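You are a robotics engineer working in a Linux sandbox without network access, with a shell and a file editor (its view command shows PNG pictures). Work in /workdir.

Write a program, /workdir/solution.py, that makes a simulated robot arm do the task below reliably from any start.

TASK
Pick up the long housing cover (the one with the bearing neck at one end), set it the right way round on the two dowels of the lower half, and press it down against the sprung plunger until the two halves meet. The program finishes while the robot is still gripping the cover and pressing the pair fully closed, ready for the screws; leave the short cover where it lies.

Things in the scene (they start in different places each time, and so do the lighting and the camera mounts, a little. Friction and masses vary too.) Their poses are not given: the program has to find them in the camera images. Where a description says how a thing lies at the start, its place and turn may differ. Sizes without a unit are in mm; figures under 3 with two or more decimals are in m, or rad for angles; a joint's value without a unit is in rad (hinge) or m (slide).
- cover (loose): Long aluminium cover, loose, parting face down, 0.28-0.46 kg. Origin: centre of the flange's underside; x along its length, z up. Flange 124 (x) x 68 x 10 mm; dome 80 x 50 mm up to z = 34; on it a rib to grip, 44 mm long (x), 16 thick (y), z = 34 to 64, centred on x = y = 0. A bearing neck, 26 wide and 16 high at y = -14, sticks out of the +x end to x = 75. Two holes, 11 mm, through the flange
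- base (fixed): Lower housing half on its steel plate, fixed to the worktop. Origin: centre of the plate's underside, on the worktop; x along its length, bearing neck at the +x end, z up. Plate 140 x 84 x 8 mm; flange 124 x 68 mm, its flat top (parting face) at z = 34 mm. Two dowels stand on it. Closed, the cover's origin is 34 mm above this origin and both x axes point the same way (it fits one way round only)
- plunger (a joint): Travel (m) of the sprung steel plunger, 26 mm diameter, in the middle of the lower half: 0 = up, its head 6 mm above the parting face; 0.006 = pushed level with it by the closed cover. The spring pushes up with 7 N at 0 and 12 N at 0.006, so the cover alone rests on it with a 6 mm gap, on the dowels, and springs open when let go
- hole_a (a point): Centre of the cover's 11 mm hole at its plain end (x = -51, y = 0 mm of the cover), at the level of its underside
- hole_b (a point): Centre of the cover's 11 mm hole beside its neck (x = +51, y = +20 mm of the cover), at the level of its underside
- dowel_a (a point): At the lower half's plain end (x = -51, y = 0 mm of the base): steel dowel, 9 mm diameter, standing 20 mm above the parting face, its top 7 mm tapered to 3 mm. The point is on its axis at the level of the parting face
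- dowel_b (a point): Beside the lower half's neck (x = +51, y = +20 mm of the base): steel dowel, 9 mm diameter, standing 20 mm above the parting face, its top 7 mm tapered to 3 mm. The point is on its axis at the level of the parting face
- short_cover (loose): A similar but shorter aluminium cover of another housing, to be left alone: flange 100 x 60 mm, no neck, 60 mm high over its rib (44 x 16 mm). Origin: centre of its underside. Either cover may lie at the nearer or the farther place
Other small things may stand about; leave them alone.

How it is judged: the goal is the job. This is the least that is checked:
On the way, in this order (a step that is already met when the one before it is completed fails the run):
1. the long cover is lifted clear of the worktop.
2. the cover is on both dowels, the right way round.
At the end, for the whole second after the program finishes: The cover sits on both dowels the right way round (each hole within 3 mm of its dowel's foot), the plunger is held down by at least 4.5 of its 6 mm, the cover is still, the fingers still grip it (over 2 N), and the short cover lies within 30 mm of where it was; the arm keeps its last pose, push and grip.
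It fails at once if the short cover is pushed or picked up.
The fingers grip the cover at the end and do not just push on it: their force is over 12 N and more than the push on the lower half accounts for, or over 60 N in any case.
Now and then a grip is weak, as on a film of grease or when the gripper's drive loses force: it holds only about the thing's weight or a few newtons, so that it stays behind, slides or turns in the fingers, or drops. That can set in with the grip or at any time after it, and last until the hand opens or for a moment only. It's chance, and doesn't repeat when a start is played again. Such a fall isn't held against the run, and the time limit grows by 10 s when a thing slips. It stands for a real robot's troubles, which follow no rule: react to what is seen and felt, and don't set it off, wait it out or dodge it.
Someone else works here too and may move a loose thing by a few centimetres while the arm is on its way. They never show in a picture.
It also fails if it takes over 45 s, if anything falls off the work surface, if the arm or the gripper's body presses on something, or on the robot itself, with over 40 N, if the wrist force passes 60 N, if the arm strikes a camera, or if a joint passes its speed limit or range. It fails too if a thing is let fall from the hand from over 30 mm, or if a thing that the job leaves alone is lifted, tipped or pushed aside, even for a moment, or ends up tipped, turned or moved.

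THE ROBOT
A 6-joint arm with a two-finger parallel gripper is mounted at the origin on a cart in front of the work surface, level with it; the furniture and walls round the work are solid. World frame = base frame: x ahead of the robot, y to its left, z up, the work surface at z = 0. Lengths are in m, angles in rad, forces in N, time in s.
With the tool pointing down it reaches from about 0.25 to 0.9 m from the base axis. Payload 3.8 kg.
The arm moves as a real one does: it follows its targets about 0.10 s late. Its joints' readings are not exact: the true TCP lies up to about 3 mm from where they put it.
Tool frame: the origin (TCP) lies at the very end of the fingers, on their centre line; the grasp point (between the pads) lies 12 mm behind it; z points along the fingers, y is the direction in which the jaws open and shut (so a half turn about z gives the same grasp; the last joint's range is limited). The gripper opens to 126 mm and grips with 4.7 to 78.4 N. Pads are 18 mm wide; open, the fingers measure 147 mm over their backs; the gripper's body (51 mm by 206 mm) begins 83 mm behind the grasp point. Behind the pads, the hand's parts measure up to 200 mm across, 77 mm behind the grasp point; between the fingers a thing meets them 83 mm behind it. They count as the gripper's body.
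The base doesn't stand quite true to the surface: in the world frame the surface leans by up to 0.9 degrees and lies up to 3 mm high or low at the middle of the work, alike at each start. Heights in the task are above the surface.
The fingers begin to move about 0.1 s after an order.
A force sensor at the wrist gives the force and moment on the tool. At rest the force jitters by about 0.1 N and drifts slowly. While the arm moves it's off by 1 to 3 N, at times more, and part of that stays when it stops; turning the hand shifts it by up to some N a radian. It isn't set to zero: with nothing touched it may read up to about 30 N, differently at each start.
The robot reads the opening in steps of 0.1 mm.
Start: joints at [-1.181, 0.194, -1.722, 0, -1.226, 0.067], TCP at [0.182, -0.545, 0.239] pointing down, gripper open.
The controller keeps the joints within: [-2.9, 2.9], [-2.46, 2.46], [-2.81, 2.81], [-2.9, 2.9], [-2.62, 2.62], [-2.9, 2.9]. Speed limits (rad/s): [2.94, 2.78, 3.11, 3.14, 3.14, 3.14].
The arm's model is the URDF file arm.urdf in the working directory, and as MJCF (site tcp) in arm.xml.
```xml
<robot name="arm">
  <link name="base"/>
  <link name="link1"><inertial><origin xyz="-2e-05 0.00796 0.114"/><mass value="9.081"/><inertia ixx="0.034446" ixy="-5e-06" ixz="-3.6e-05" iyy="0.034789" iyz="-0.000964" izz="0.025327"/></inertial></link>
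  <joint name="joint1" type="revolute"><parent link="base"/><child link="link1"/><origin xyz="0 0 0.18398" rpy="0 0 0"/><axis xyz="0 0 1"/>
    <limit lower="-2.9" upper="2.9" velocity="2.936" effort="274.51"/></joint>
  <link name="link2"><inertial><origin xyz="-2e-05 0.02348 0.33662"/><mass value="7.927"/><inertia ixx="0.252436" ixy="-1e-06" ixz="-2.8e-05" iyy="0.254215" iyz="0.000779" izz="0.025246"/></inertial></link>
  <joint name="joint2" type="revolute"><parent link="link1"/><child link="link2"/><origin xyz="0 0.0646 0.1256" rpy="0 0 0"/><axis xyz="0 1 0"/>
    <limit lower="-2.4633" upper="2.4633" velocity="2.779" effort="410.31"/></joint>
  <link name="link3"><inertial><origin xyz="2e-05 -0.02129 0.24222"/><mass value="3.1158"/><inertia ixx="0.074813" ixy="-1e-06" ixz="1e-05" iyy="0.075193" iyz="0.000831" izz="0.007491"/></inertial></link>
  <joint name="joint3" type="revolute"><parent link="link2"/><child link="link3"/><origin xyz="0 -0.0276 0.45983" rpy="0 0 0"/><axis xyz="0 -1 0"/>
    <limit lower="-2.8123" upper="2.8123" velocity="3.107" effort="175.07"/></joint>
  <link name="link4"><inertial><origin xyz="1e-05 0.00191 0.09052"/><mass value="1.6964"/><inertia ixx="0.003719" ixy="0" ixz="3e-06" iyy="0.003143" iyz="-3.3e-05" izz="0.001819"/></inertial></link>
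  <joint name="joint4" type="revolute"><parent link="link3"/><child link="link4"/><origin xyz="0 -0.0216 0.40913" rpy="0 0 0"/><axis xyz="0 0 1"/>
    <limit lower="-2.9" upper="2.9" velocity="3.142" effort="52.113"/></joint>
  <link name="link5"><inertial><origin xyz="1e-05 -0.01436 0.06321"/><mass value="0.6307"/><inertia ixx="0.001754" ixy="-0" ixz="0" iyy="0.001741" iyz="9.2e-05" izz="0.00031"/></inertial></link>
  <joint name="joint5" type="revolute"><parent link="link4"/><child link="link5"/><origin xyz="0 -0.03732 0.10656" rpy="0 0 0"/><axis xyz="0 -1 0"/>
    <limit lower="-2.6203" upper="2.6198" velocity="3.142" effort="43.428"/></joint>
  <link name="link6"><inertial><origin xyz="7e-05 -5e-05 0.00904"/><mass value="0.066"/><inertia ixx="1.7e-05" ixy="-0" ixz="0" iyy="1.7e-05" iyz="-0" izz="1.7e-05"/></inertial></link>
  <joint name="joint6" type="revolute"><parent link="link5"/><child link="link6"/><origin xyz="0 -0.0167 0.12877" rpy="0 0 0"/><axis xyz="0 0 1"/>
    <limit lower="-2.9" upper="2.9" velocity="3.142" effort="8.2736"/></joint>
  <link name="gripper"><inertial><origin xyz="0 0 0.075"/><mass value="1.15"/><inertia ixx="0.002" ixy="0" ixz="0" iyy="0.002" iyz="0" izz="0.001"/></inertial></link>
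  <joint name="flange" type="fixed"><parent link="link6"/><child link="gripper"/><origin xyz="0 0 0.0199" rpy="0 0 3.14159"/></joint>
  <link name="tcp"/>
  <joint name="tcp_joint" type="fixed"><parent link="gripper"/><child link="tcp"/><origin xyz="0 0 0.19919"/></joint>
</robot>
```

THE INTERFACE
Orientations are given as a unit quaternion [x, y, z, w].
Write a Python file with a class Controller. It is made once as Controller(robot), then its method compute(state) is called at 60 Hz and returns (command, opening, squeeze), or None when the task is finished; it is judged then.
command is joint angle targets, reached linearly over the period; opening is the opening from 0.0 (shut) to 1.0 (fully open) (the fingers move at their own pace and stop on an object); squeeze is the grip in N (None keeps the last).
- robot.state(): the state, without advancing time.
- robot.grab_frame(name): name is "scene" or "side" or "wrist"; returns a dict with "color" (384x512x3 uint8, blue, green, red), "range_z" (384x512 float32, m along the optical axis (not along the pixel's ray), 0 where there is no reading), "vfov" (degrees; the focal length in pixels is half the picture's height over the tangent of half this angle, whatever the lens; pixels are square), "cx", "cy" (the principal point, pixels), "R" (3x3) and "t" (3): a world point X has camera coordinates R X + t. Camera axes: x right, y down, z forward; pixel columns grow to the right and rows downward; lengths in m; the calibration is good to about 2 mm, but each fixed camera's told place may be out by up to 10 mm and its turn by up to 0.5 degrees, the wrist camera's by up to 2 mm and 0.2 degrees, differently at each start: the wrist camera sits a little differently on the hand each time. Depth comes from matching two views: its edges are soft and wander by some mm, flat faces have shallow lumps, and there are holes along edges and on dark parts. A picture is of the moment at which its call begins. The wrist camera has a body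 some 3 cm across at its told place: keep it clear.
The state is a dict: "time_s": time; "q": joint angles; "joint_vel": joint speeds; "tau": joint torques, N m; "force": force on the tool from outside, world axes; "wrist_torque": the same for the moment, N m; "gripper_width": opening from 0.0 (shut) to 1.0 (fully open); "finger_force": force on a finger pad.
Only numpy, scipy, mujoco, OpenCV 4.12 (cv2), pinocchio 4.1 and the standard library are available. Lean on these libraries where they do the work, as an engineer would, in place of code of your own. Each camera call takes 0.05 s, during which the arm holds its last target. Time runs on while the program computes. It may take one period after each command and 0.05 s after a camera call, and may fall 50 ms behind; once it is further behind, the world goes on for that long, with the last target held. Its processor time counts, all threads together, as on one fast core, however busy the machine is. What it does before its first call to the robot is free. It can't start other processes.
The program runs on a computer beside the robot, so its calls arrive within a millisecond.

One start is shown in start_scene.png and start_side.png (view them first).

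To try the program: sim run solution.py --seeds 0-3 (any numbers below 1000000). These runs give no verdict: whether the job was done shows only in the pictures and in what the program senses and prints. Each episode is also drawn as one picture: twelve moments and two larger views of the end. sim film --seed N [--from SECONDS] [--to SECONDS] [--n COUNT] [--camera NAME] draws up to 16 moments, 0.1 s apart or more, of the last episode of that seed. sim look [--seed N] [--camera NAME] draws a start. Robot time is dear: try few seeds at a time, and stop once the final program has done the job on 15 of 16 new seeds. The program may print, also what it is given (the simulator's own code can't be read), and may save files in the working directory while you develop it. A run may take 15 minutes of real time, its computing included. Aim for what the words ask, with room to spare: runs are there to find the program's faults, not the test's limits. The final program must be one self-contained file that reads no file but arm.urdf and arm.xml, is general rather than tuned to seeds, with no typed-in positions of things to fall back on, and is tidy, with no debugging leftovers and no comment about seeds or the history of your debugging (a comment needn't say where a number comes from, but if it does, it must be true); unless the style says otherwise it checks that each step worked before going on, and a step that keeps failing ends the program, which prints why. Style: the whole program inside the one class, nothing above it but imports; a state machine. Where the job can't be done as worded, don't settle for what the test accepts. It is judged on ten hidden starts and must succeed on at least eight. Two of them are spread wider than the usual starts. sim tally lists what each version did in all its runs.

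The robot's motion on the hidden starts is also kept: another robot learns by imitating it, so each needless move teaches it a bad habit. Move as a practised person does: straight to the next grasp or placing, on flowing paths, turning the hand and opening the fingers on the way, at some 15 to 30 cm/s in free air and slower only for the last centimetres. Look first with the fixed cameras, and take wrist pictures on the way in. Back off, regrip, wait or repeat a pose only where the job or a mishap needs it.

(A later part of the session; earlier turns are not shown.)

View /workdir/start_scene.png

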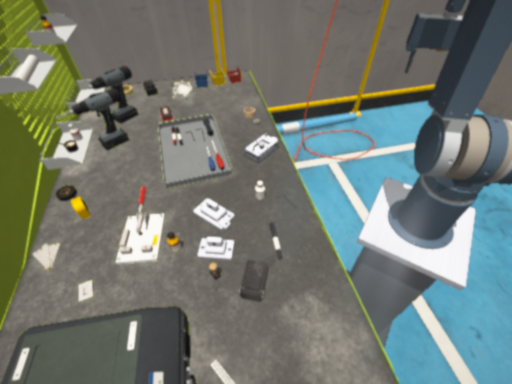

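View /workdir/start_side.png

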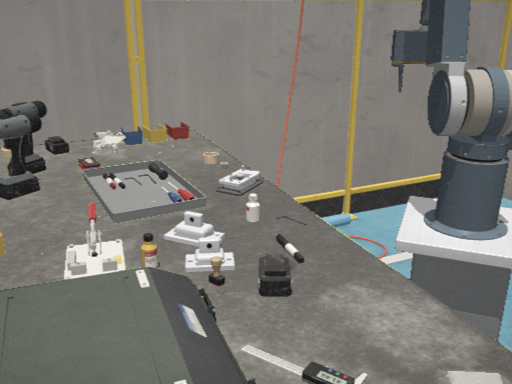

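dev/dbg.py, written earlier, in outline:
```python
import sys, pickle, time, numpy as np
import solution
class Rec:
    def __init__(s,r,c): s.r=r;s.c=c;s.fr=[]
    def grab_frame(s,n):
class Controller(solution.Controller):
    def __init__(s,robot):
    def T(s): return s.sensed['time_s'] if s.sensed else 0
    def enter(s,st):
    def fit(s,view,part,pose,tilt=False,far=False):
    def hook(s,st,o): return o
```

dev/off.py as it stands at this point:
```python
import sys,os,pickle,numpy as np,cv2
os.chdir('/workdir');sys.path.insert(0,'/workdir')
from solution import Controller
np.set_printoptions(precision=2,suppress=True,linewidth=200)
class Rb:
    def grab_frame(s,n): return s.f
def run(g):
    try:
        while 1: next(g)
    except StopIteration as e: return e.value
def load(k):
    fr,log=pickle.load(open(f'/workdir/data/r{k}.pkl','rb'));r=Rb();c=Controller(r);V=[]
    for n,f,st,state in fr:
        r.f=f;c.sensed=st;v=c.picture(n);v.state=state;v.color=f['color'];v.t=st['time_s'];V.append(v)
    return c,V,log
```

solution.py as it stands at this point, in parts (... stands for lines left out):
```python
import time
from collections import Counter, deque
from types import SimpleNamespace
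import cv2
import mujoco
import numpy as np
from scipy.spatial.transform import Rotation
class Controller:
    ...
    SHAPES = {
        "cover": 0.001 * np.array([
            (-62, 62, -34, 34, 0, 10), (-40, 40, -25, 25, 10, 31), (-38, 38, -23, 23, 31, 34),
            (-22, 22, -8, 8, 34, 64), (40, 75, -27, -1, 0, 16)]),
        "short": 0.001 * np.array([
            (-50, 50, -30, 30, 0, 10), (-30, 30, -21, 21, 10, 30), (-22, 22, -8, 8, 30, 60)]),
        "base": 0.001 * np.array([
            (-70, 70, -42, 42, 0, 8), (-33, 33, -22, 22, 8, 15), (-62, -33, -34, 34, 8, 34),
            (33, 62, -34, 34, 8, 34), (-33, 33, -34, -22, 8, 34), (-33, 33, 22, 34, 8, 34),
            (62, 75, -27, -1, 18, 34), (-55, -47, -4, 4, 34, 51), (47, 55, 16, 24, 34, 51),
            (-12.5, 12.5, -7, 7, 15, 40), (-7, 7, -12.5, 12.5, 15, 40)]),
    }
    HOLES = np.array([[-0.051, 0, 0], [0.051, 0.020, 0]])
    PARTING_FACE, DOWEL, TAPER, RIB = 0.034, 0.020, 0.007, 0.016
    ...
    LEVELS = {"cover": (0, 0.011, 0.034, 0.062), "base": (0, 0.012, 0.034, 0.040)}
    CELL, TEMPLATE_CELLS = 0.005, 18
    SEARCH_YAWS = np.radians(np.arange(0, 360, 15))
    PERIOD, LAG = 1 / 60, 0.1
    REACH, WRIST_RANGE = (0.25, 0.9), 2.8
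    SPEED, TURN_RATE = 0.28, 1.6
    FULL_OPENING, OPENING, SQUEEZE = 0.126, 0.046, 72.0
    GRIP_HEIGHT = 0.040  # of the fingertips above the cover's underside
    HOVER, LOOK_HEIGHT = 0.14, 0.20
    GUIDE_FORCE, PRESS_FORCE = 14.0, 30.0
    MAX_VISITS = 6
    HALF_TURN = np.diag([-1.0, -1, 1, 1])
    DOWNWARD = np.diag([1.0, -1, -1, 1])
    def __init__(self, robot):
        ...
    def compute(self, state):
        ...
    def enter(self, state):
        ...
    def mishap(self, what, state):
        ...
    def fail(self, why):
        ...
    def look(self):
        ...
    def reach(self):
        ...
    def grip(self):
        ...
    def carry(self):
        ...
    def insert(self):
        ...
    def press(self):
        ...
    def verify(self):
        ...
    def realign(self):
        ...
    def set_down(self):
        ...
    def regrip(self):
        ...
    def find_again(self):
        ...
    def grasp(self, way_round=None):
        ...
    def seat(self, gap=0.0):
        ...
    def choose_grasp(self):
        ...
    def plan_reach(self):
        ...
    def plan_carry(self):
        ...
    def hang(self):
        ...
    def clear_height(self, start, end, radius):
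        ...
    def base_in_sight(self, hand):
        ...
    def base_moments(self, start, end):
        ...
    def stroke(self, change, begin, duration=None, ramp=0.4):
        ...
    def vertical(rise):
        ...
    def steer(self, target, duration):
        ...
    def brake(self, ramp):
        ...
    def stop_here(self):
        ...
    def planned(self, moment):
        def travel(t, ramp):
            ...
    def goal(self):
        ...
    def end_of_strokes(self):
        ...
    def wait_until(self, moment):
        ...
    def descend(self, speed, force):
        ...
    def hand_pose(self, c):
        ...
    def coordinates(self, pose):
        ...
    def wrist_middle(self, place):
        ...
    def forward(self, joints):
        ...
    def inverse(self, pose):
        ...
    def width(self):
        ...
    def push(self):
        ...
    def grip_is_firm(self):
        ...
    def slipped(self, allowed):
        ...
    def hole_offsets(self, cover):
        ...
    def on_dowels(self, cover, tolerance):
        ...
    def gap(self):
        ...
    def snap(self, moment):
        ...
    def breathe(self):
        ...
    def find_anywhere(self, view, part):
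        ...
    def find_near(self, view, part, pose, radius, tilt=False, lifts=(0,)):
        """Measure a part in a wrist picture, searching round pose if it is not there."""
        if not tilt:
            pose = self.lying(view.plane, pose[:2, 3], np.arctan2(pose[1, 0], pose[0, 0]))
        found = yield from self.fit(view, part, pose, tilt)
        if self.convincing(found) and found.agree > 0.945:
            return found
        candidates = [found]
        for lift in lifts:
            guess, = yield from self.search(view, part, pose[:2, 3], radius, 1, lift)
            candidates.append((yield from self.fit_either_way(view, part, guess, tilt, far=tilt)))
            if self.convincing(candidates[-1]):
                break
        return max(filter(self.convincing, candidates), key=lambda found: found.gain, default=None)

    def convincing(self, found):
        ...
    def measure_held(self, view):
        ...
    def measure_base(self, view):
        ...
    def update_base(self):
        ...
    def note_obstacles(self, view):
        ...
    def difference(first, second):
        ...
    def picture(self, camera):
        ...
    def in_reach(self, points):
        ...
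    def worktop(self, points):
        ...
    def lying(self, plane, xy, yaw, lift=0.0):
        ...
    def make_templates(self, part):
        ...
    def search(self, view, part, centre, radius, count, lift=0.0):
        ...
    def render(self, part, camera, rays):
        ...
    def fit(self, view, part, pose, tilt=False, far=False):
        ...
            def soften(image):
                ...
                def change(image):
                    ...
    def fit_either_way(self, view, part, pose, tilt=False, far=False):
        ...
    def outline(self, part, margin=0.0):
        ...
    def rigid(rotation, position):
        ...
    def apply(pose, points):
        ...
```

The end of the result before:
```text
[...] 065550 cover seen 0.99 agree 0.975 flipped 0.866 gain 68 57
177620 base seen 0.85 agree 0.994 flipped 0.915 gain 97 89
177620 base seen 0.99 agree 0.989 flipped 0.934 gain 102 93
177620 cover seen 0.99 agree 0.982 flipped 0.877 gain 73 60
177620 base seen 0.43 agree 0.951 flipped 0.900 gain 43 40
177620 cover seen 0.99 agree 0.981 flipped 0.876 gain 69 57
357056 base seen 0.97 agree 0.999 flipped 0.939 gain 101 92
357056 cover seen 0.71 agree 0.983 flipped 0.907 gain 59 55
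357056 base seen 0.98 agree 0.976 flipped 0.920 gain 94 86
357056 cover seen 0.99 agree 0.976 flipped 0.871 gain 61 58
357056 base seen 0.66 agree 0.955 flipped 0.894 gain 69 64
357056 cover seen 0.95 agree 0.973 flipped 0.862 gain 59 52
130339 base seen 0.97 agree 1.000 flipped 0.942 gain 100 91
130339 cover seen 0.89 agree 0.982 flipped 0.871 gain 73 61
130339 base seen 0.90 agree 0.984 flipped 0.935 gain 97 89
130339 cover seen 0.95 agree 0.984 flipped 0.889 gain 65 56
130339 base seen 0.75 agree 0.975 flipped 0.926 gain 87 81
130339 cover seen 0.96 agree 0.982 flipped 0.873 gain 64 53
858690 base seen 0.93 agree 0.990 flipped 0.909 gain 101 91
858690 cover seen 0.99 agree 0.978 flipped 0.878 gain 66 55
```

```bash
cd /workdir; sed -i 's/found.agree > 0.945/found.agree > 0.965/' solution.py
cat > dev/fault.py <<'E'
import sys, numpy as np
sys.path.insert(0,'/workdir/dev')
import dbg
class Base(dbg.Controller):
    bias=None; when=None; mode=None; fake=False; t_on=None; over=False; dur=99
    def update_base(s):
        super().update_base()
        if s.bias is not None and s.visits['realign']==0 and s.base_views: s.base[:2,3]+=s.bias
    def compute(s,st):
        if s.t_on is not None and not s.over and s.fake and st['gripper_width']<.15: st=dict(st,finger_force=72.)
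        return super().compute(st)
    def hook(s,st,o):
        if s.when is None or s.over: return o
        if s.t_on is None and s.when(st): s.t_on=st['time_s'];print('FAULT on',s.t_on)
        if s.t_on is not None:
            if o[1]>0 or st['time_s']>s.t_on+s.dur: s.over=True;print('FAULT off',st['time_s']);return o
            return (o[0],0.,4.7) if s.mode=='weak' else (o[0],.137,o[2])
        return o
    def frac(s):
        if s.state!='carry': return -1
        p=s.planned(s.clock)[:2];return np.hypot(*(p-s.cover[:2,3]))/np.hypot(*(s.base[:2,3]-s.cover[:2,3]))
E
mk(){ printf "import sys\nsys.path.insert(0,'/workdir/dev')\nimport fault\nclass Controller(fault.Base):\n    $2\n" > dev/f$1.py; }
mk D "bias=(.005,.005)"
mk E "bias=(-.002,.002)"
mk A "mode='open';dur=.3\n    def when(s,st): return s.frac()>.15"
mk B "mode='open';fake=True\n    def when(s,st): return s.state=='carry'"
mk C "mode='weak'\n    def when(s,st): return s.frac()>.6"
mk F "mode='weak';fake=True\n    def when(s,st): return s.state=='insert'"
for p in "D 7" "E 8" "A 9" "B 10" "C 11" "F 12"; do set -- $p; echo == $1; sim run dev/f$1.py --seeds $2; done
```

```text
== D
seed 7: ran (15.02 s)
  peaks (forces smoothed over 0.04 s; joint_speed as a share of its limit): {'wrist_N': 32.44, 'joint_speed': 0.49}
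  printed:
      3.78 reach base [619.2 -11.5   3.8] yaw -99.4 s0.99 a1.00 hyaw 7 inhand [ 61.6 132.8 156. ] [ 0.1  0.2 55. ]
      4.20 reach cover [616.5 234.2   5.6] yaw 20.3 s0.99 a0.98 hyaw 18 inhand [ 17.5 -12.6 144.2] [ 0.5 -0.  -2. ]
      5.83 carry cover [609.4 232.6  45. ] yaw 20.5 s0.75 a0.97 hyaw 20 inhand [-0.3 -0.8 40.3] [ 0.  -0.3 -0.2]
      6.75 carry cover [619.4 124.1  93.8] yaw -34.5 s0.74 a0.97 hyaw -35 inhand [-0.1 -0.9 40.4] [-0.1 -0.1 -0.2]
      6.80 carry base [620.1 -11.6   3.9] yaw -99.4 s0.82 a0.99 hyaw -35 inhand [ 77.5 110.8 129.6] [-0.2  0.4 51.8]
      7.20 carry cover [622.1  39.7  94.5] yaw -75.4 s0.73 a0.97 hyaw -76 inhand [-0.2 -0.7 40.4] [-0.1 -0.2 -0.4]
      7.25 carry base [620.7 -11.3   4.4] yaw -99.2 s0.45 a1.00 hyaw -76 inhand [ 49.2  13.7 130.3] [ 0.6  0.4 22.7]
    8.9 s, insert: stuck with a gap of 19 mm; going to realign
      9.05 realign cover [625.   -8.6  57.7] yaw -99.1 s0.76 a0.97 hyaw -99 inhand [ 0.3 -0.7 40.4] [-0.5 -0.4 -0.3]
      10.18 realign base [621.6 -12.1   4. ] yaw -99.6 s0.95 a0.99 hyaw -100 inhand [  3.5 -96.6 118.5] [-0.3 -0.1  0. ]
      10.32 carry cover [527.7   7.3  81.4] yaw -99.3 s0.73 a0.97 hyaw -99 inhand [-0.3 -1.  40.3] [-0.  -0.  -0.2]
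      10.37 carry base [621.6 -12.1   4. ] yaw -99.6 s0.95 a0.99 hyaw -99 inhand [  4.9 -96.  118.6] [-0.4 -0.2  0.1]
      10.73 carry cover [553.1   7.   77.6] yaw -99.1 s0.74 a0.97 hyaw -99 inhand [-0.3 -1.4 40.3] [-0.1  0.6  0. ]
      10.78 carry base [621.2 -11.8   4.1] yaw -99.6 s0.74 a0.99 hyaw -99 inhand [  9.  -70.9 114.4] [-0.3 -0.2  0.4]
      13.72 verify cover [621.5 -13.   38. ] yaw -99.2 s0.75 a0.98 hyaw -99 inhand [ 0.1 -0.6 40.3] [-0.4 -0.4 -0.3]
    Closed: gap -0.6 mm, push 35 N, grip 72 N
    221260 look@0.00 reach@0.58 grip@4.97 carry@5.25 insert@7.68 realign@8.92 carry@10.18 insert@11.22 press@12.20 verify@13.58 done@13.72
    final hole offsets  [ 0.2  0.7 -0.3  0.3  0.7 -0.3]
    max side 7.7 max z 32.8 final [-6.4  4.8 35. ] torque(Ncm) [ 77.2 131.5  -2.5] carry top 135
seed 7 drawn, picture: /workdir/pics/film_26_7.png
1 run
== E
seed 8: ran (12.35 s)
  peaks (forces smoothed over 0.04 s; joint_speed as a share of its limit): {'wrist_N': 25.38, 'joint_speed': 0.68}; upsets: ['cover was moved 16 mm at 3.7 s']
  printed:
      3.58 reach base [501.4  80.4   0.7] yaw -80.5 s0.90 a1.00 hyaw -100 inhand [  47.6 -118.2  168.2] [  0.2  -0.4 -19.1]
      4.12 reach cover [448.7 325.2   2.7] yaw 74.5 s0.99 a0.98 hyaw -105 inhand [-38.4 -10.1 145.8] [ 0.2 -0.6 -0.2]
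    4.1 s, reach: the cover is 16 mm from where it was seen; going to reach
      4.30 reach cover [448.6 324.9   2.7] yaw 74.8 s0.99 a0.98 hyaw -106 inhand [-15.6 -10.5 127.4] [ 0.1 -0.7  0.8]
      6.05 carry cover [443.4 319.6  34.8] yaw 74.8 s0.72 a0.97 hyaw -105 inhand [ 0.1 -1.1 39.6] [-0.3 -0.1  0. ]
      7.65 carry cover [475.4 183.6  88.9] yaw -165.3 s0.71 a0.97 hyaw 15 inhand [ 0.  -0.9 39.6] [-0.2 -0.1  0.2]
      7.68 carry base [498.2  80.2   1.8] yaw -80.4 s0.91 a1.00 hyaw 15 inhand [ -3.9 105.5 125.9] [-0.5 -0.2 57.1]
      8.33 carry cover [489.6 108.3  89.2] yaw -102.5 s0.71 a0.97 hyaw 77 inhand [ 0.  -0.7 39.6] [-0.3 -0.3  0.4]
      11.05 verify cover [498.1  79.8  35.9] yaw -80.1 s0.72 a0.97 hyaw 100 inhand [ 0.2 -1.1 39.6] [-0.4  0.   0.2]
    Closed: gap -0.1 mm, push 29 N, grip 72 N
    193149 look@0.00 reach@0.48 reach@4.12 grip@5.22 carry@5.50 insert@8.83 press@9.83 verify@10.93 done@11.05
    final hole offsets  [0.5 1.4 0.1 0.4 1.5 0.2]
    max side 5.1 max z 28.4 final [-1.2 -0.9 28.9] torque(Ncm) [-15.5  31.1  10. ] carry top 129
seed 8 drawn, picture: /workdir/pics/film_27_8.png
1 run
== A
seed 9: ran (13.82 s)
  peaks (forces smoothed over 0.04 s; joint_speed as a share of its limit): {'wrist_N': 6.35, 'joint_speed': 0.39}; upsets: ['cover was moved 22 mm at 4.1 s']
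  printed:
      3.73 reach base [556.1  82.1   2.1] yaw -80.6 s0.64 a1.00 hyaw 33 inhand [ 91.8 180.5 170.8] [ 0.1 -0.  52.6]
      4.53 reach cover [435.2 404.3   3.4] yaw 66.7 s0.99 a0.98 hyaw 63 inhand [  4.9 -16.2 148.1] [ 0.8  0.1 -3.8]
    4.5 s, reach: the cover is 19 mm from where it was seen; going to reach
      4.83 reach cover [435.1 404.2   3.6] yaw 66.7 s0.98 a0.98 hyaw 66 inhand [-16.3 -10.9 116.4] [ 0.4 -0.  -0.4]
      6.45 carry cover [429.8 397.8  31.1] yaw 66.6 s0.75 a0.97 hyaw 67 inhand [-0.5  0.3 39.8] [-0.2 -0.1  0.1]
    FAULT on 6.7833
    FAULT off 7.0833
    7.3 s, carry: the cover has left the fingers; going to find_again
      8.03 find_again cover [465.5 321.2   9. ] yaw 5.8 s0.99 a0.38 hyaw -14 inhand [  4.1 -48.  187.8] [ 18.2  35.  -18.9]
      8.17 find_again cover [323.4 400.3  -7.6] yaw 160.6 s0.16 a0.91 hyaw -14 inhand [-152.6  -91.3  204.2] [-1.2 -1.6 -5.8]
      8.18 find_again cover [325.8 399.7  -7.5] yaw -20.7 s0.17 a0.93 hyaw -14 inhand [-150.1  -91.3  204.1] [-1.  -1.5  7.1]
      8.32 find_again cover [319.7 403.2  -7.1] yaw -24.1 s0.15 a0.95 hyaw -14 inhand [-156.9  -93.3  203.7] [-0.3  0.1 10.4]
      8.33 find_again cover [321.6 401.3  -7.6] yaw 160.0 s0.15 a0.91 hyaw -14 inhand [-154.6  -91.9  204.1] [-1.2 -1.4 -6.4]
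      8.42 find_again cover [338.4 412.6  42.6] yaw -45.0 s0.00 a0.00 hyaw -14 inhand [-140.8 -106.9  154. ] [-0.3  0.5 29.8]
      8.43 find_again cover [305.9 427.4  24.2] yaw 144.4 s0.02 a1.00 hyaw -14 inhand [-176.  -113.6  172.3] [  8.8  -1.4 -21.3]
      8.52 find_again cover [338.4 412.6  56.6] yaw -45.0 s0.00 a0.00 hyaw -14 inhand [-140.8 -106.9  140. ] [-0.3  0.5 29.8]
      8.53 find_again cover [305.3 427.2  18.4] yaw 145.1 s0.01 a1.00 hyaw -14 inhand [-176.5 -113.2  178.1] [  0.6  -3.7 -20.8]
    8.5 s, find_again: the wrist camera does not see the cover upright; going to look
    9.3 s, look: the cover and the lower half were not both found; going to look
    10.1 s, look: the cover and the lower half were not both found; going to look
    10.9 s, look: the cover and the lower half were not both found; going to look
    11.7 s, look: the cover and the lower half were not both found; going to look
    12.5 s, look: the cover and the lower half were not both found; going to look
    Giving up in look: step 'look' was tried 6 times without finishing the job
    362011 look@0.00 reach@0.52 reach@4.53 grip@5.63 carry@5.92 find_again@7.27 look@8.53 look@9.32 look@10.08 look@10.92 look@11.70 look@12.52
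seed 9 drawn, picture: /workdir/pics/film_28_9.png
1 run
== B
seed 10: ran (15.42 s)
  peaks (forces smoothed over 0.04 s; joint_speed as a share of its limit): {'wrist_N': 27.6, 'joint_speed': 0.25}
  printed:
      3.75 reach base [621.8  -1.    2.2] yaw -102.3 s0.99 a1.00 hyaw -92 inhand [  62.9 -109.1  173.4] [ 0.4  0.  10.7]
      4.58 reach cover [639.6 283.    4.6] yaw -97.2 s0.98 a0.98 hyaw -98 inhand [-16.5  -4.9 146.1] [-0.4 -0.5 -0.8]
    FAULT on 5.6167
      6.22 carry cover [636.4 282.6   4.4] yaw -97.2 s0.83 a0.97 hyaw -97 inhand [-2.  -1.5 80.8] [ 0.1  0.4 -0. ]
    6.2 s, carry: the cover is slipping; going to set_down
    FAULT off 7.35
      7.85 regrip cover [636.4 282.5   4.4] yaw -97.1 s0.93 a0.98 hyaw -97 inhand [-1.2  2.1 79.7] [-0.1 -0.3 -0.1]
      8.03 reach cover [636.4 282.5   4.4] yaw -97.0 s0.94 a0.98 hyaw -97 inhand [-1.2  2.1 79.7] [-0.1 -0.3 -0.2]
      9.90 carry cover [632.8 279.2  43.7] yaw -97.1 s0.75 a0.97 hyaw -97 inhand [-0.1 -2.1 40. ] [0.1 0.  0.2]
      10.97 carry cover [622.5  67.2  91.6] yaw -101.0 s0.74 a0.97 hyaw -101 inhand [ 0.2 -2.2 40.1] [-0.2  0.3  0.2]
      14.12 verify cover [621.9  -2.4  36.4] yaw -102.4 s0.76 a0.98 hyaw -102 inhand [ 0.6 -1.6 39.9] [-0.7 -0.3  0. ]
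    Closed: gap -0.4 mm, push 31 N, grip 72 N
    370513 look@0.00 reach@0.73 grip@5.33 carry@5.62 set_down@6.22 regrip@7.35 reach@7.85 grip@9.00 carry@9.28 insert@11.43 press@12.42 verify@13.98 done@14.12
    final hole offsets  [-0.   0.9 -0.2  0.   0.9 -0.2]
    max side 6.8 max z 31.5 final [-4.7  4.7 31.3] torque(Ncm) [ 73.6 137.1   5. ] carry top 134
seed 10 drawn, picture: /workdir/pics/film_29_10.png
1 run
== C
seed 11: ran (24.98 s)
  peaks (forces smoothed over 0.04 s; joint_speed as a share of its limit): {'wrist_N': 38.64, 'joint_speed': 0.4}
  printed:
      4.77 reach cover [496.7 403.5   3.7] yaw 23.9 s0.99 a0.98 hyaw 22 inhand [ 17.  -17.7 143.1] [ 0.5 -0.3 -2.1]
      6.23 carry cover [492.5 400.1  10.8] yaw 23.8 s0.77 a0.97 hyaw 24 inhand [ 0.2  0.3 39.8] [-0.2 -0.4  0.1]
    FAULT on 7.1667
      7.70 carry cover [547.   89.7  92.2] yaw -82.4 s0.76 a0.97 hyaw -82 inhand [ 0.4  0.2 39.9] [-0.4 -0.2  0.2]
      7.77 carry base [558.7  31.    1.9] yaw -106.3 s0.47 a1.00 hyaw -82 inhand [ 60.1  -3.2 130.3] [ 0.7  0.3 23.4]
    9.2 s, press: the grip does not carry the push; going to regrip
    FAULT off 9.1833
      9.68 regrip cover [558.4  30.2  41.9] yaw -106.4 s0.89 a0.98 hyaw -106 inhand [ 0.4  0.2 40.7] [-0.3 -0.1  0. ]
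    15.4 s, press: the grip does not carry the push; going to regrip
      15.92 regrip cover [560.   30.   41.7] yaw -106.9 s0.73 a0.98 hyaw -106 inhand [ 0.7 -1.8 34.1] [-0.  -5.2  0.4]
      18.17 verify cover [559.7  30.   39.1] yaw -106.7 s0.76 a0.98 hyaw -107 inhand [ 0.6 -0.4 37.7] [-0.   0.4 -0.2]
    18.2 s, verify: the halves are 1.7 mm apart; going to realign
      18.30 realign cover [559.7  30.   39. ] yaw -106.7 s0.76 a0.98 hyaw -107 inhand [ 0.6 -0.4 37.8] [-0.1  0.5 -0.2]
      19.60 realign base [559.6  31.8   2.8] yaw -106.4 s0.99 a0.99 hyaw -106 inhand [  0.2  97.8 111. ] [ 0.   0.2 -0.1]
      19.80 carry cover [653.7   2.5  76.1] yaw -106.4 s0.75 a0.97 hyaw -106 inhand [ 0.4  0.1 37.8] [ 0.2 -0.2  0. ]
      19.85 carry base [559.5  31.8   2.9] yaw -106.3 s0.99 a0.99 hyaw -106 inhand [ -0.2  98.8 110.8] [ 0.1  0.1 -0. ]
      20.22 carry cover [623.8   6.8  73.8] yaw -106.4 s0.75 a0.97 hyaw -107 inhand [ 0.4  0.6 37.9] [ 0.2 -0.8 -0.3]
      20.28 carry base [559.9  31.5   2.7] yaw -106.4 s0.79 a0.99 hyaw -107 inhand [ -3.9  69.  109. ] [ 0.1  0.2 -0.4]
      23.68 verify cover [560.2  30.8  35.9] yaw -106.4 s0.76 a0.98 hyaw -106 inhand [ 1.1  0.1 37.8] [-0.5 -0.3  0.1]
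    Closed: gap -0.4 mm, push 33 N, grip 72 N
    234877 look@0.00 reach@0.73 grip@5.50 carry@5.78 insert@8.18 press@9.18 regrip@9.18 grip@10.08 insert@10.37 press@10.37 regrip@15.38 grip@16.32 insert@16.60 press@16.60 verify@18.03 realign@18.17 carry@19.60 insert@20.68 press@21.67 verify@23.55 done@23.68
    final hole offsets  [-0.1  1.2 -0.9 -0.2  1.3 -0.9]
    max side 17.0 max z 39.6 final [-4.2 -2.1 33. ] torque(Ncm) [-74.6 124.3  -2.2] carry top 134
seed 11 drawn, picture: /workdir/pics/film_30_11.png
1 run
== F
seed 12: ran (14.23 s)
  peaks (forces smoothed over 0.04 s; joint_speed as a share of its limit): {'wrist_N': 41.06, 'joint_speed': 0.3}
  printed:
      4.12 reach cover [559.4 224.2   6.1] yaw -115.1 s0.96 a0.99 hyaw -115 inhand [-27.2   0.8 141.4] [ 0.1 -0.3 -0. ]
      5.60 carry cover [554.6 221.4  14.1] yaw -115.3 s0.75 a0.97 hyaw -115 inhand [-0.  -0.8 40.2] [-0.4 -0.2  0.2]
      5.67 carry base [409.3 194.5   4.3] yaw -101.3 s0.45 a0.93 hyaw -115 inhand [ 86.1 119.3  49.7] [  0.5   0.4 -13.6]
      5.78 carry base [409.3 194.5   4.3] yaw -101.3 s0.45 a0.93 hyaw -115 inhand [ 86.1 119.3  49.7] [  0.5   0.4 -13.6]
      5.85 carry base [409.2 194.2   4.3] yaw 78.8 s0.47 a0.89 hyaw -115 inhand [ 86.4 119.3  49.7] [ 0.5  0.4 13.8]
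      6.18 carry cover [481.  205.6  73.9] yaw -108.6 s0.74 a0.96 hyaw -108 inhand [ 0.1 -0.3 40.2] [-0.4 -0.7  0.1]
      6.23 carry base [409.8 194.4   4.3] yaw -101.3 s0.82 a1.00 hyaw -108 inhand [ 33.9  63.8 109.4] [ 0.2  0.3 -7.2]
    FAULT on 6.6667
    9.0 s, press: the grip does not carry the push; going to regrip
    FAULT off 9.0167
      9.52 regrip cover [409.2 193.9  41.9] yaw -101.3 s0.69 a0.98 hyaw -101 inhand [ 0.8 -0.1 33.5] [-0.6  0.5  0.1]
      12.93 verify cover [409.4 194.   37.7] yaw -101.4 s0.74 a0.97 hyaw -101 inhand [ 0.1  0.  37.8] [-0.  -0.8  0. ]
    Closed: gap -0.6 mm, push 35 N, grip 72 N
    330883 look@0.00 reach@0.62 grip@4.87 carry@5.15 insert@6.67 press@7.65 regrip@9.02 grip@9.92 insert@10.20 press@10.20 verify@12.80 done@12.93
    final hole offsets  [ 0.2  0.6 -1.3  0.3  0.5 -0.2]
    max side 9.0 max z 39.3 final [-3.6  3.1 34.5] torque(Ncm) [ 72.  108.9   1.7] carry top 118
seed 12 drawn, picture: /workdir/pics/film_31_12.png
1 run
```

```bash
cd /workdir; sim film --seed 9 --from 6.7 --to 8.2 --n 8 --camera wrist; cd dev; python pl.py 234877 8.9 17.9 | awk 'NR<50 || NR%5==0'; python pl.py 330883 8.3 12.9 | awk 'NR%2==0'
```

View /workdir/pics/film_28_9.png

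```text
picture: /workdir/pics/part_0_9.png
8.95 insert gap 11.98 [-0.29  0.04 -2.07] [0.65 0.1  0.56] [ 0.09 -0.21 -0.08] 4.7 15.9
9.00 insert gap 11.09 [-0.31  0.04 -2.08] [1.02 0.27 0.49] [ 0.1  -0.23 -0.09] 4.7 15.9
9.05 insert gap 10.20 [-0.32  0.04 -2.09] [0.77 0.26 0.8 ] [ 0.11 -0.27 -0.1 ] 4.7 15.9
9.10 insert gap 9.28 [-0.32  0.05 -2.08] [1.13 0.   0.48] [ 0.12 -0.31 -0.1 ] 4.7 15.9
9.15 insert gap 8.38 [-0.32  0.05 -2.07] [1.47 0.09 0.74] [ 0.12 -0.34 -0.11] 4.7 15.9
9.20 regrip gap nan [ 0.02 -0.    0.31] [ 1.39 -0.04  1.04] [ 0.12 -0.35 -0.11] 72.0 15.6
9.25 regrip gap nan [0.08 0.   0.97] [2.43 0.63 0.27] [ 0.21 -0.64 -0.1 ] 72.0 15.6
9.30 regrip gap nan [0.1  0.   0.99] [-1.1   0.15  4.07] [ 0.01  0.1  -0.08] 0.0 16.5
9.35 regrip gap nan [0.11 0.01 1.03] [0.16 0.24 3.59] [ 0.02 -0.   -0.08] 0.0 23.2
9.40 regrip gap nan [0.11 0.01 1.06] [0.15 0.43 3.55] [ 0.03 -0.01 -0.08] 0.0 32.9
9.45 regrip gap nan [ 0.1  -0.    1.08] [0.16 0.4  3.57] [ 0.03 -0.01 -0.09] 0.0 41.2
9.50 regrip gap nan [0.11 0.   1.08] [0.23 0.28 3.52] [ 0.03 -0.02 -0.1 ] 0.0 44.3
9.60 regrip gap nan [0.11 0.02 1.08] [0.16 0.41 3.59] [ 0.03 -0.03 -0.09] 0.0 45.8
9.65 regrip gap nan [0.1  0.01 1.07] [0.22 0.42 3.6 ] [ 0.03 -0.02 -0.09] 0.0 45.9
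9.70 regrip gap nan [0.11 0.01 1.08] [0.12 0.27 3.62] [ 0.04 -0.01 -0.1 ] 0.0 46.0
9.75 regrip gap nan [ 0.1  -0.    1.03] [0.06 0.42 3.62] [ 0.03 -0.02 -0.08] 0.0 46.0
9.80 regrip gap nan [ 0.07 -0.01  0.83] [0.08 0.41 3.64] [ 0.03 -0.02 -0.09] 0.0 46.0
9.85 regrip gap nan [ 0.02 -0.04  0.49] [0.07 0.39 3.67] [ 0.02 -0.03 -0.09] 0.0 46.0
9.90 regrip gap nan [-0.05 -0.08  0.05] [-0.    0.21  3.58] [ 0.03 -0.01 -0.09] 0.0 46.0
9.95 regrip gap nan [-0.13 -0.19 -0.35] [-0.22  0.19  3.79] [ 0.03 -0.02 -0.09] 0.0 46.0
10.00 regrip gap nan [-0.15 -0.55 -0.59] [-0.07  0.57  3.38] [ 0.04 -0.02 -0.09] 0.0 46.0
10.05 regrip gap nan [-0.15 -0.94 -0.69] [-0.05  0.4   3.47] [ 0.04 -0.02 -0.09] 0.0 46.0
10.10 grip gap nan [-0.12 -1.26 -0.69] [0.23 0.36 0.01] [ 0.04 -0.01 -0.09] 0.0 46.0
10.15 grip gap nan [-0.12 -1.44 -0.69] [0.15 0.14 0.09] [ 0.04 -0.02 -0.09] 0.0 46.0
10.20 grip gap nan [-0.11 -1.5  -0.69] [ 0.14 -0.11  0.15] [ 0.03 -0.02 -0.09] 0.0 45.2
10.25 grip gap nan [-0.1  -1.5  -0.69] [ 0.12 -0.17  0.13] [ 0.04 -0.02 -0.09] 0.0 38.4
10.30 grip gap nan [ 0.28 -1.46 -0.55] [ 0.35 -0.43  0.17] [ 0.03 -0.02 -0.09] 0.0 28.8
10.35 grip gap nan [ 0.63 -1.4  -0.2 ] [-0.22 -0.08  1.27] [-0.1  -0.44 -0.08] 2.0 18.1
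10.40 press gap 6.16 [ 0.48 -0.98 -1.08] [6.47 2.31 3.89] [ 0.67 -1.68 -0.07] 71.6 15.6
10.45 press gap 5.99 [ 0.56 -0.9  -1.81] [6.57 2.68 4.72] [ 0.69 -1.58 -0.08] 71.6 15.6
10.50 press gap 5.61 [ 0.72 -0.83 -2.31] [7.85 2.55 5.3 ] [ 0.66 -1.84 -0.07] 71.6 15.6
10.55 press gap 5.06 [ 0.93 -0.77 -2.57] [9.33 2.43 5.92] [ 0.65 -2.22 -0.07] 71.7 15.6
10.60 press gap 4.44 [ 1.05 -0.72 -2.68] [8.79 2.22 6.83] [ 0.68 -2.1  -0.06] 71.7 15.6
10.65 press gap 3.65 [ 1.13 -0.67 -2.52] [7.59 2.62 7.42] [ 0.72 -1.88 -0.07] 71.6 15.6
10.70 press gap 2.85 [ 1.23 -0.62 -2.25] [7.64 2.58 7.91] [ 0.76 -1.8  -0.07] 71.6 15.6
10.75 press gap 2.12 [ 1.34 -0.58 -1.94] [7.39 2.53 8.23] [ 0.8  -1.75 -0.07] 71.6 15.6
10.80 press gap 1.50 [ 1.46 -0.53 -1.67] [7.13 2.71 8.61] [ 0.81 -1.69 -0.06] 71.6 15.6
10.85 press gap 1.00 [ 1.56 -0.48 -1.45] [6.92 2.63 8.98] [ 0.82 -1.64 -0.07] 71.6 15.6
10.90 press gap 0.58 [ 1.67 -0.42 -1.27] [6.81 3.02 9.28] [ 0.86 -1.62 -0.08] 71.6 15.6
10.95 press gap 0.35 [ 1.67 -0.37 -1.28] [ 6.35  3.77 12.26] [ 1.03 -1.34 -0.08] 71.6 15.6
11.00 press gap 0.25 [ 1.63 -0.33 -1.39] [ 4.04  2.41 14.43] [ 0.73 -0.72 -0.06] 71.6 15.6
11.05 press gap 0.17 [ 1.56 -0.29 -1.47] [ 2.58  0.42 18.5 ] [ 0.4  -0.3  -0.06] 71.6 15.6
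11.10 press gap 0.13 [ 1.48 -0.3  -1.55] [ 1.09 -0.49 21.52] [ 0.24  0.08 -0.04] 71.6 15.6
11.15 press gap 0.11 [ 1.45 -0.29 -1.62] [-0.21 -0.82 23.85] [ 0.16  0.38 -0.04] 71.6 15.6
11.20 press gap 0.11 [ 1.45 -0.29 -1.68] [-0.7  -0.88 24.94] [ 0.15  0.49 -0.04] 71.6 15.6
11.25 press gap 0.11 [ 1.45 -0.28 -1.75] [-0.74 -0.97 25.03] [ 0.15  0.49 -0.04] 71.6 15.6
11.30 press gap 0.11 [ 1.45 -0.28 -1.81] [-0.67 -0.99 24.99] [ 0.16  0.49 -0.04] 71.6 15.6
11.35 press gap 0.10 [ 1.45 -0.29 -1.87] [-0.71 -0.84 25.04] [ 0.16  0.5  -0.03] 71.6 15.6
11.40 press gap 0.10 [ 1.46 -0.28 -1.93] [-0.68 -0.97 25.03] [ 0.16  0.49 -0.04] 71.6 15.6
11.45 press gap 0.11 [ 1.45 -0.29 -2.  ] [-0.65 -0.96 25.03] [ 0.16  0.49 -0.04] 71.6 15.6
11.70 press gap 0.11 [ 1.46 -0.28 -2.31] [-0.73 -0.85 24.96] [ 0.16  0.5  -0.05] 71.6 15.6
11.95 press gap 0.07 [ 1.36 -0.22 -2.4 ] [-5.52  1.47 39.62] [ 0.66  1.52 -0.08] 71.6 15.6
12.20 press gap 0.07 [ 0.93 -0.27 -1.88] [-5.27 -0.56 37.94] [ 0.27  1.47 -0.13] 71.6 15.6
12.45 press gap 0.08 [ 0.51 -0.31 -1.4 ] [-5.31 -0.54 38.  ] [ 0.27  1.46 -0.14] 71.6 15.6
12.70 press gap 0.08 [ 0.1  -0.37 -0.91] [-5.29 -0.64 37.89] [ 0.27  1.47 -0.11] 71.6 15.6
12.95 press gap 0.07 [-0.32 -0.42 -0.41] [-5.29 -0.55 37.84] [ 0.27  1.47 -0.12] 71.6 15.6
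13.20 press gap 0.08 [-0.73 -0.46  0.08] [-5.28 -0.45 37.82] [ 0.27  1.47 -0.11] 71.6 15.6
13.45 press gap 0.07 [-1.14 -0.5   0.57] [-5.26 -0.43 37.84] [ 0.27  1.46 -0.13] 71.6 15.6
13.70 press gap 0.10 [-1.48 -0.53  0.91] [-1.17 -0.88 24.43] [ 0.19  0.6  -0.11] 71.6 15.6
13.95 press gap 0.12 [-1.48 -0.54  0.4 ] [-0.42 -0.78 22.05] [ 0.17  0.48 -0.11] 71.6 15.6
14.20 press gap 0.11 [-1.47 -0.53 -0.09] [-0.4  -0.91 22.18] [ 0.18  0.48 -0.12] 71.6 15.6
14.45 press gap 0.12 [-1.47 -0.53 -0.59] [-0.43 -0.85 22.15] [ 0.19  0.48 -0.12] 71.6 15.6
14.70 press gap 0.11 [-1.46 -0.52 -1.07] [-0.4  -0.79 22.14] [ 0.19  0.47 -0.13] 71.6 15.6
14.95 press gap 0.11 [-1.46 -0.52 -1.56] [-0.47 -0.84 22.14] [ 0.18  0.47 -0.11] 71.6 15.6
15.20 press gap 0.11 [-1.46 -0.51 -2.06] [-0.45 -0.92 22.18] [ 0.18  0.47 -0.13] 71.6 15.6
15.45 regrip gap nan [ 0.01 -0.01 -0.  ] [-0.47 -0.92 22.21] [ 0.18  0.47 -0.12] 71.6 15.6
15.70 regrip gap nan [ 0.17 -0.01  0.21] [1.9  0.01 4.86] [ 0.03 -0.34 -0.08] 2.3 44.3
16.00 regrip gap nan [ 0.55 -0.11  0.57] [0.58 0.03 3.94] [ 0.08 -0.14 -0.08] 2.0 46.0
16.25 regrip gap nan [ 4.96 -3.25  1.73] [ 0.28 -0.49  0.  ] [ 0.05  0.06 -0.09] 0.5 46.0
16.50 grip gap nan [-0.51 -1.51  0.75] [ 0.01  0.15 -0.57] [ 0.01 -0.12 -0.1 ] 0.0 35.3
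16.75 press gap 3.99 [-0.05 -0.73 -1.31] [-2.04  3.16  2.59] [ 0.76  0.38 -0.  ] 72.0 15.6
17.00 press gap 3.21 [ 0.21 -0.1  -3.58] [-2.05  3.94  4.46] [0.95 0.45 0.01] 72.0 15.6
17.25 press gap 1.17 [ 0.15  0.31 -3.56] [-2.79  4.98  6.93] [1.36 0.6  0.05] 72.0 15.6
17.50 press gap 0.24 [-0.11  0.59 -3.81] [-4.28  6.24 14.16] [1.4  1.   0.09] 72.0 15.6
17.75 press gap 0.08 [-0.52  1.2  -4.34] [-5.88  7.46 23.28] [1.59 1.43 0.1 ] 72.0 15.6
8.40 press gap -0.35 [-0.21 -0.32 -0.9 ] [-1.83 -1.17 11.2 ] [-0.68  0.71  0.49] 72.0 15.9
8.50 press gap -0.79 [-0.23 -0.32 -0.92] [-1.73 -0.95 11.69] [-0.73  0.75  0.51] 72.0 15.9
8.60 press gap -1.12 [-0.27 -0.35 -1.  ] [-2.65 -1.19 14.2 ] [-0.73  0.88  0.51] 72.0 15.9
8.70 press gap -1.46 [-0.37 -0.4  -1.11] [-3.06 -0.25 14.5 ] [-0.55  0.98  0.51] 72.0 15.9
8.80 press gap -1.89 [-0.44 -0.41 -1.22] [-3.18  0.25 14.51] [-0.46  0.99  0.51] 72.0 15.9
8.90 press gap -2.38 [-0.51 -0.39 -1.34] [-3.55  0.34 14.64] [-0.43  0.99  0.5 ] 72.0 15.9
9.00 press gap -2.97 [-0.57 -0.38 -1.48] [-3.05  0.45 14.68] [-0.43  0.96  0.51] 72.0 15.9
9.10 regrip gap nan [-0.03 -0.01  0.03] [-6.62 -0.71 29.94] [-0.65  1.61  0.5 ] 72.0 15.6
9.20 regrip gap nan [-0.27 -0.13  0.23] [ 0.37 -0.62  7.92] [-0.55  0.14  0.48] 1.8 26.3
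9.30 regrip gap nan [-0.32 -0.16  0.2 ] [ 1.06 -0.54  8.36] [-0.62  0.1   0.49] 1.8 42.5
9.45 regrip gap nan [-0.26 -0.13  0.23] [ 0.54 -0.75  7.32] [-0.56  0.2   0.49] 1.4 45.9
9.55 regrip gap nan [-0.29 -0.15  0.24] [ 0.78 -1.05  7.81] [-0.61  0.17  0.5 ] 1.5 46.0
9.65 regrip gap nan [-0.3  -0.18  1.46] [ 0.73 -0.93  7.78] [-0.64  0.17  0.49] 1.5 46.0
9.75 regrip gap nan [-0.71  0.    4.24] [-0.24  0.14  7.98] [-0.41  0.4   0.48] 1.6 46.0
9.85 regrip gap nan [-0.38  0.1   5.27] [-0.13  0.32  6.31] [-0.38  0.3   0.47] 1.1 46.0
9.95 grip gap nan [ 0.11 -0.09  2.8 ] [-0.26  0.08 -0.98] [-0.55  0.29  0.49] 0.0 46.0
10.05 grip gap nan [-0.1  -0.41  1.02] [ 0.22 -0.35 -1.45] [-0.52  0.31  0.49] 0.0 43.4
10.15 grip gap nan [-0.14 -0.37  0.46] [-0.09 -0.05 -1.81] [-0.53  0.32  0.49] 0.0 25.2
10.25 press gap 3.18 [-0.04 -0.31 -0.38] [ 0.2   0.36 -3.72] [-0.42  0.33  0.49] 71.9 15.6
10.35 press gap 3.09 [ 0.11 -0.21 -1.35] [1.22 0.71 0.31] [-0.35  0.08  0.5 ] 71.9 15.6
10.45 press gap 2.88 [ 0.42 -0.01 -2.15] [1.19 0.52 0.67] [-0.38  0.05  0.5 ] 71.9 15.6
10.55 press gap 2.62 [ 0.83  0.23 -2.83] [1.22 0.37 1.18] [-0.35  0.04  0.5 ] 71.9 15.6
10.65 press gap 2.19 [ 0.74  0.18 -3.25] [-1.63 -0.89  1.52] [-0.72  0.74  0.5 ] 71.9 15.6
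10.75 press gap 1.08 [ 0.45 -0.   -2.8 ] [-1.6  -1.54  2.67] [-0.71  0.71  0.48] 71.9 15.6
10.85 press gap -0.43 [ 0.35 -0.07 -1.8 ] [-1.65 -1.6   3.72] [-0.74  0.73  0.48] 71.9 15.6
10.95 press gap -1.52 [ 0.3  -0.11 -1.27] [-1.78 -1.36  4.72] [-0.76  0.74  0.48] 71.9 15.6
11.05 press gap -2.04 [ 0.18 -0.19 -1.47] [-1.85 -1.53  5.02] [-0.78  0.78  0.47] 71.9 15.6
11.15 press gap -2.51 [-0.09 -0.35 -1.84] [-2.08 -1.36  5.29] [-0.76  0.8   0.47] 71.9 15.6
11.25 press gap -2.93 [-0.36 -0.31 -2.08] [-6.57 -1.75 27.97] [-0.69  1.91  0.44] 72.0 15.6
11.35 press gap -2.94 [-0.71 -0.4  -1.87] [-8.63 -1.99 34.62] [-0.76  2.32  0.46] 72.0 15.6
11.45 press gap -2.95 [-1.04 -0.46 -1.62] [-8.68 -2.02 34.65] [-0.75  2.32  0.47] 72.0 15.6
11.55 press gap -2.94 [-1.38 -0.55 -1.4 ] [-8.6  -1.92 34.66] [-0.75  2.33  0.48] 72.0 15.6
11.65 press gap -2.94 [-1.72 -0.63 -1.16] [-8.67 -1.99 34.66] [-0.76  2.32  0.51] 72.0 15.6
11.75 press gap -2.95 [-1.99 -0.66 -0.78] [-6.66 -0.25 39.19] [-0.41  1.87  0.52] 72.0 15.6
11.85 press gap -2.96 [-2.22 -0.68 -0.31] [-6.61 -0.21 39.19] [-0.41  1.88  0.54] 72.0 15.6
11.95 press gap -2.95 [-2.46 -0.69  0.15] [-6.68 -0.2  39.06] [-0.41  1.88  0.55] 72.0 15.6
12.05 press gap -2.95 [-2.71 -0.71  0.61] [-6.68 -0.27 39.19] [-0.41  1.88  0.56] 72.0 15.6
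12.15 press gap -2.90 [-2.73 -0.64  0.58] [ 2.08  2.27 24.  ] [0.13 0.16 0.56] 72.0 15.6
12.25 press gap -2.89 [-2.56 -0.52  0.2 ] [ 3.14  3.02 22.48] [ 0.28 -0.11  0.52] 72.0 15.6
12.35 press gap -2.90 [-2.51 -0.45 -0.14] [ 2.22  1.41 24.19] [-0.07  0.14  0.51] 72.0 15.6
12.45 press gap -2.91 [-2.5  -0.44 -0.4 ] [ 1.58  0.7  24.48] [-0.2   0.26  0.51] 72.0 15.6
12.55 press gap -2.91 [-2.5  -0.44 -0.68] [ 1.44  0.77 24.51] [-0.2   0.26  0.51] 72.0 15.6
12.65 press gap -2.92 [-2.53 -0.45 -0.85] [-0.39 -1.11 26.99] [-0.6   0.67  0.52] 72.0 15.6
12.75 press gap -2.92 [-2.53 -0.44 -1.01] [-0.4  -1.09 27.08] [-0.61  0.68  0.51] 72.0 15.6
```

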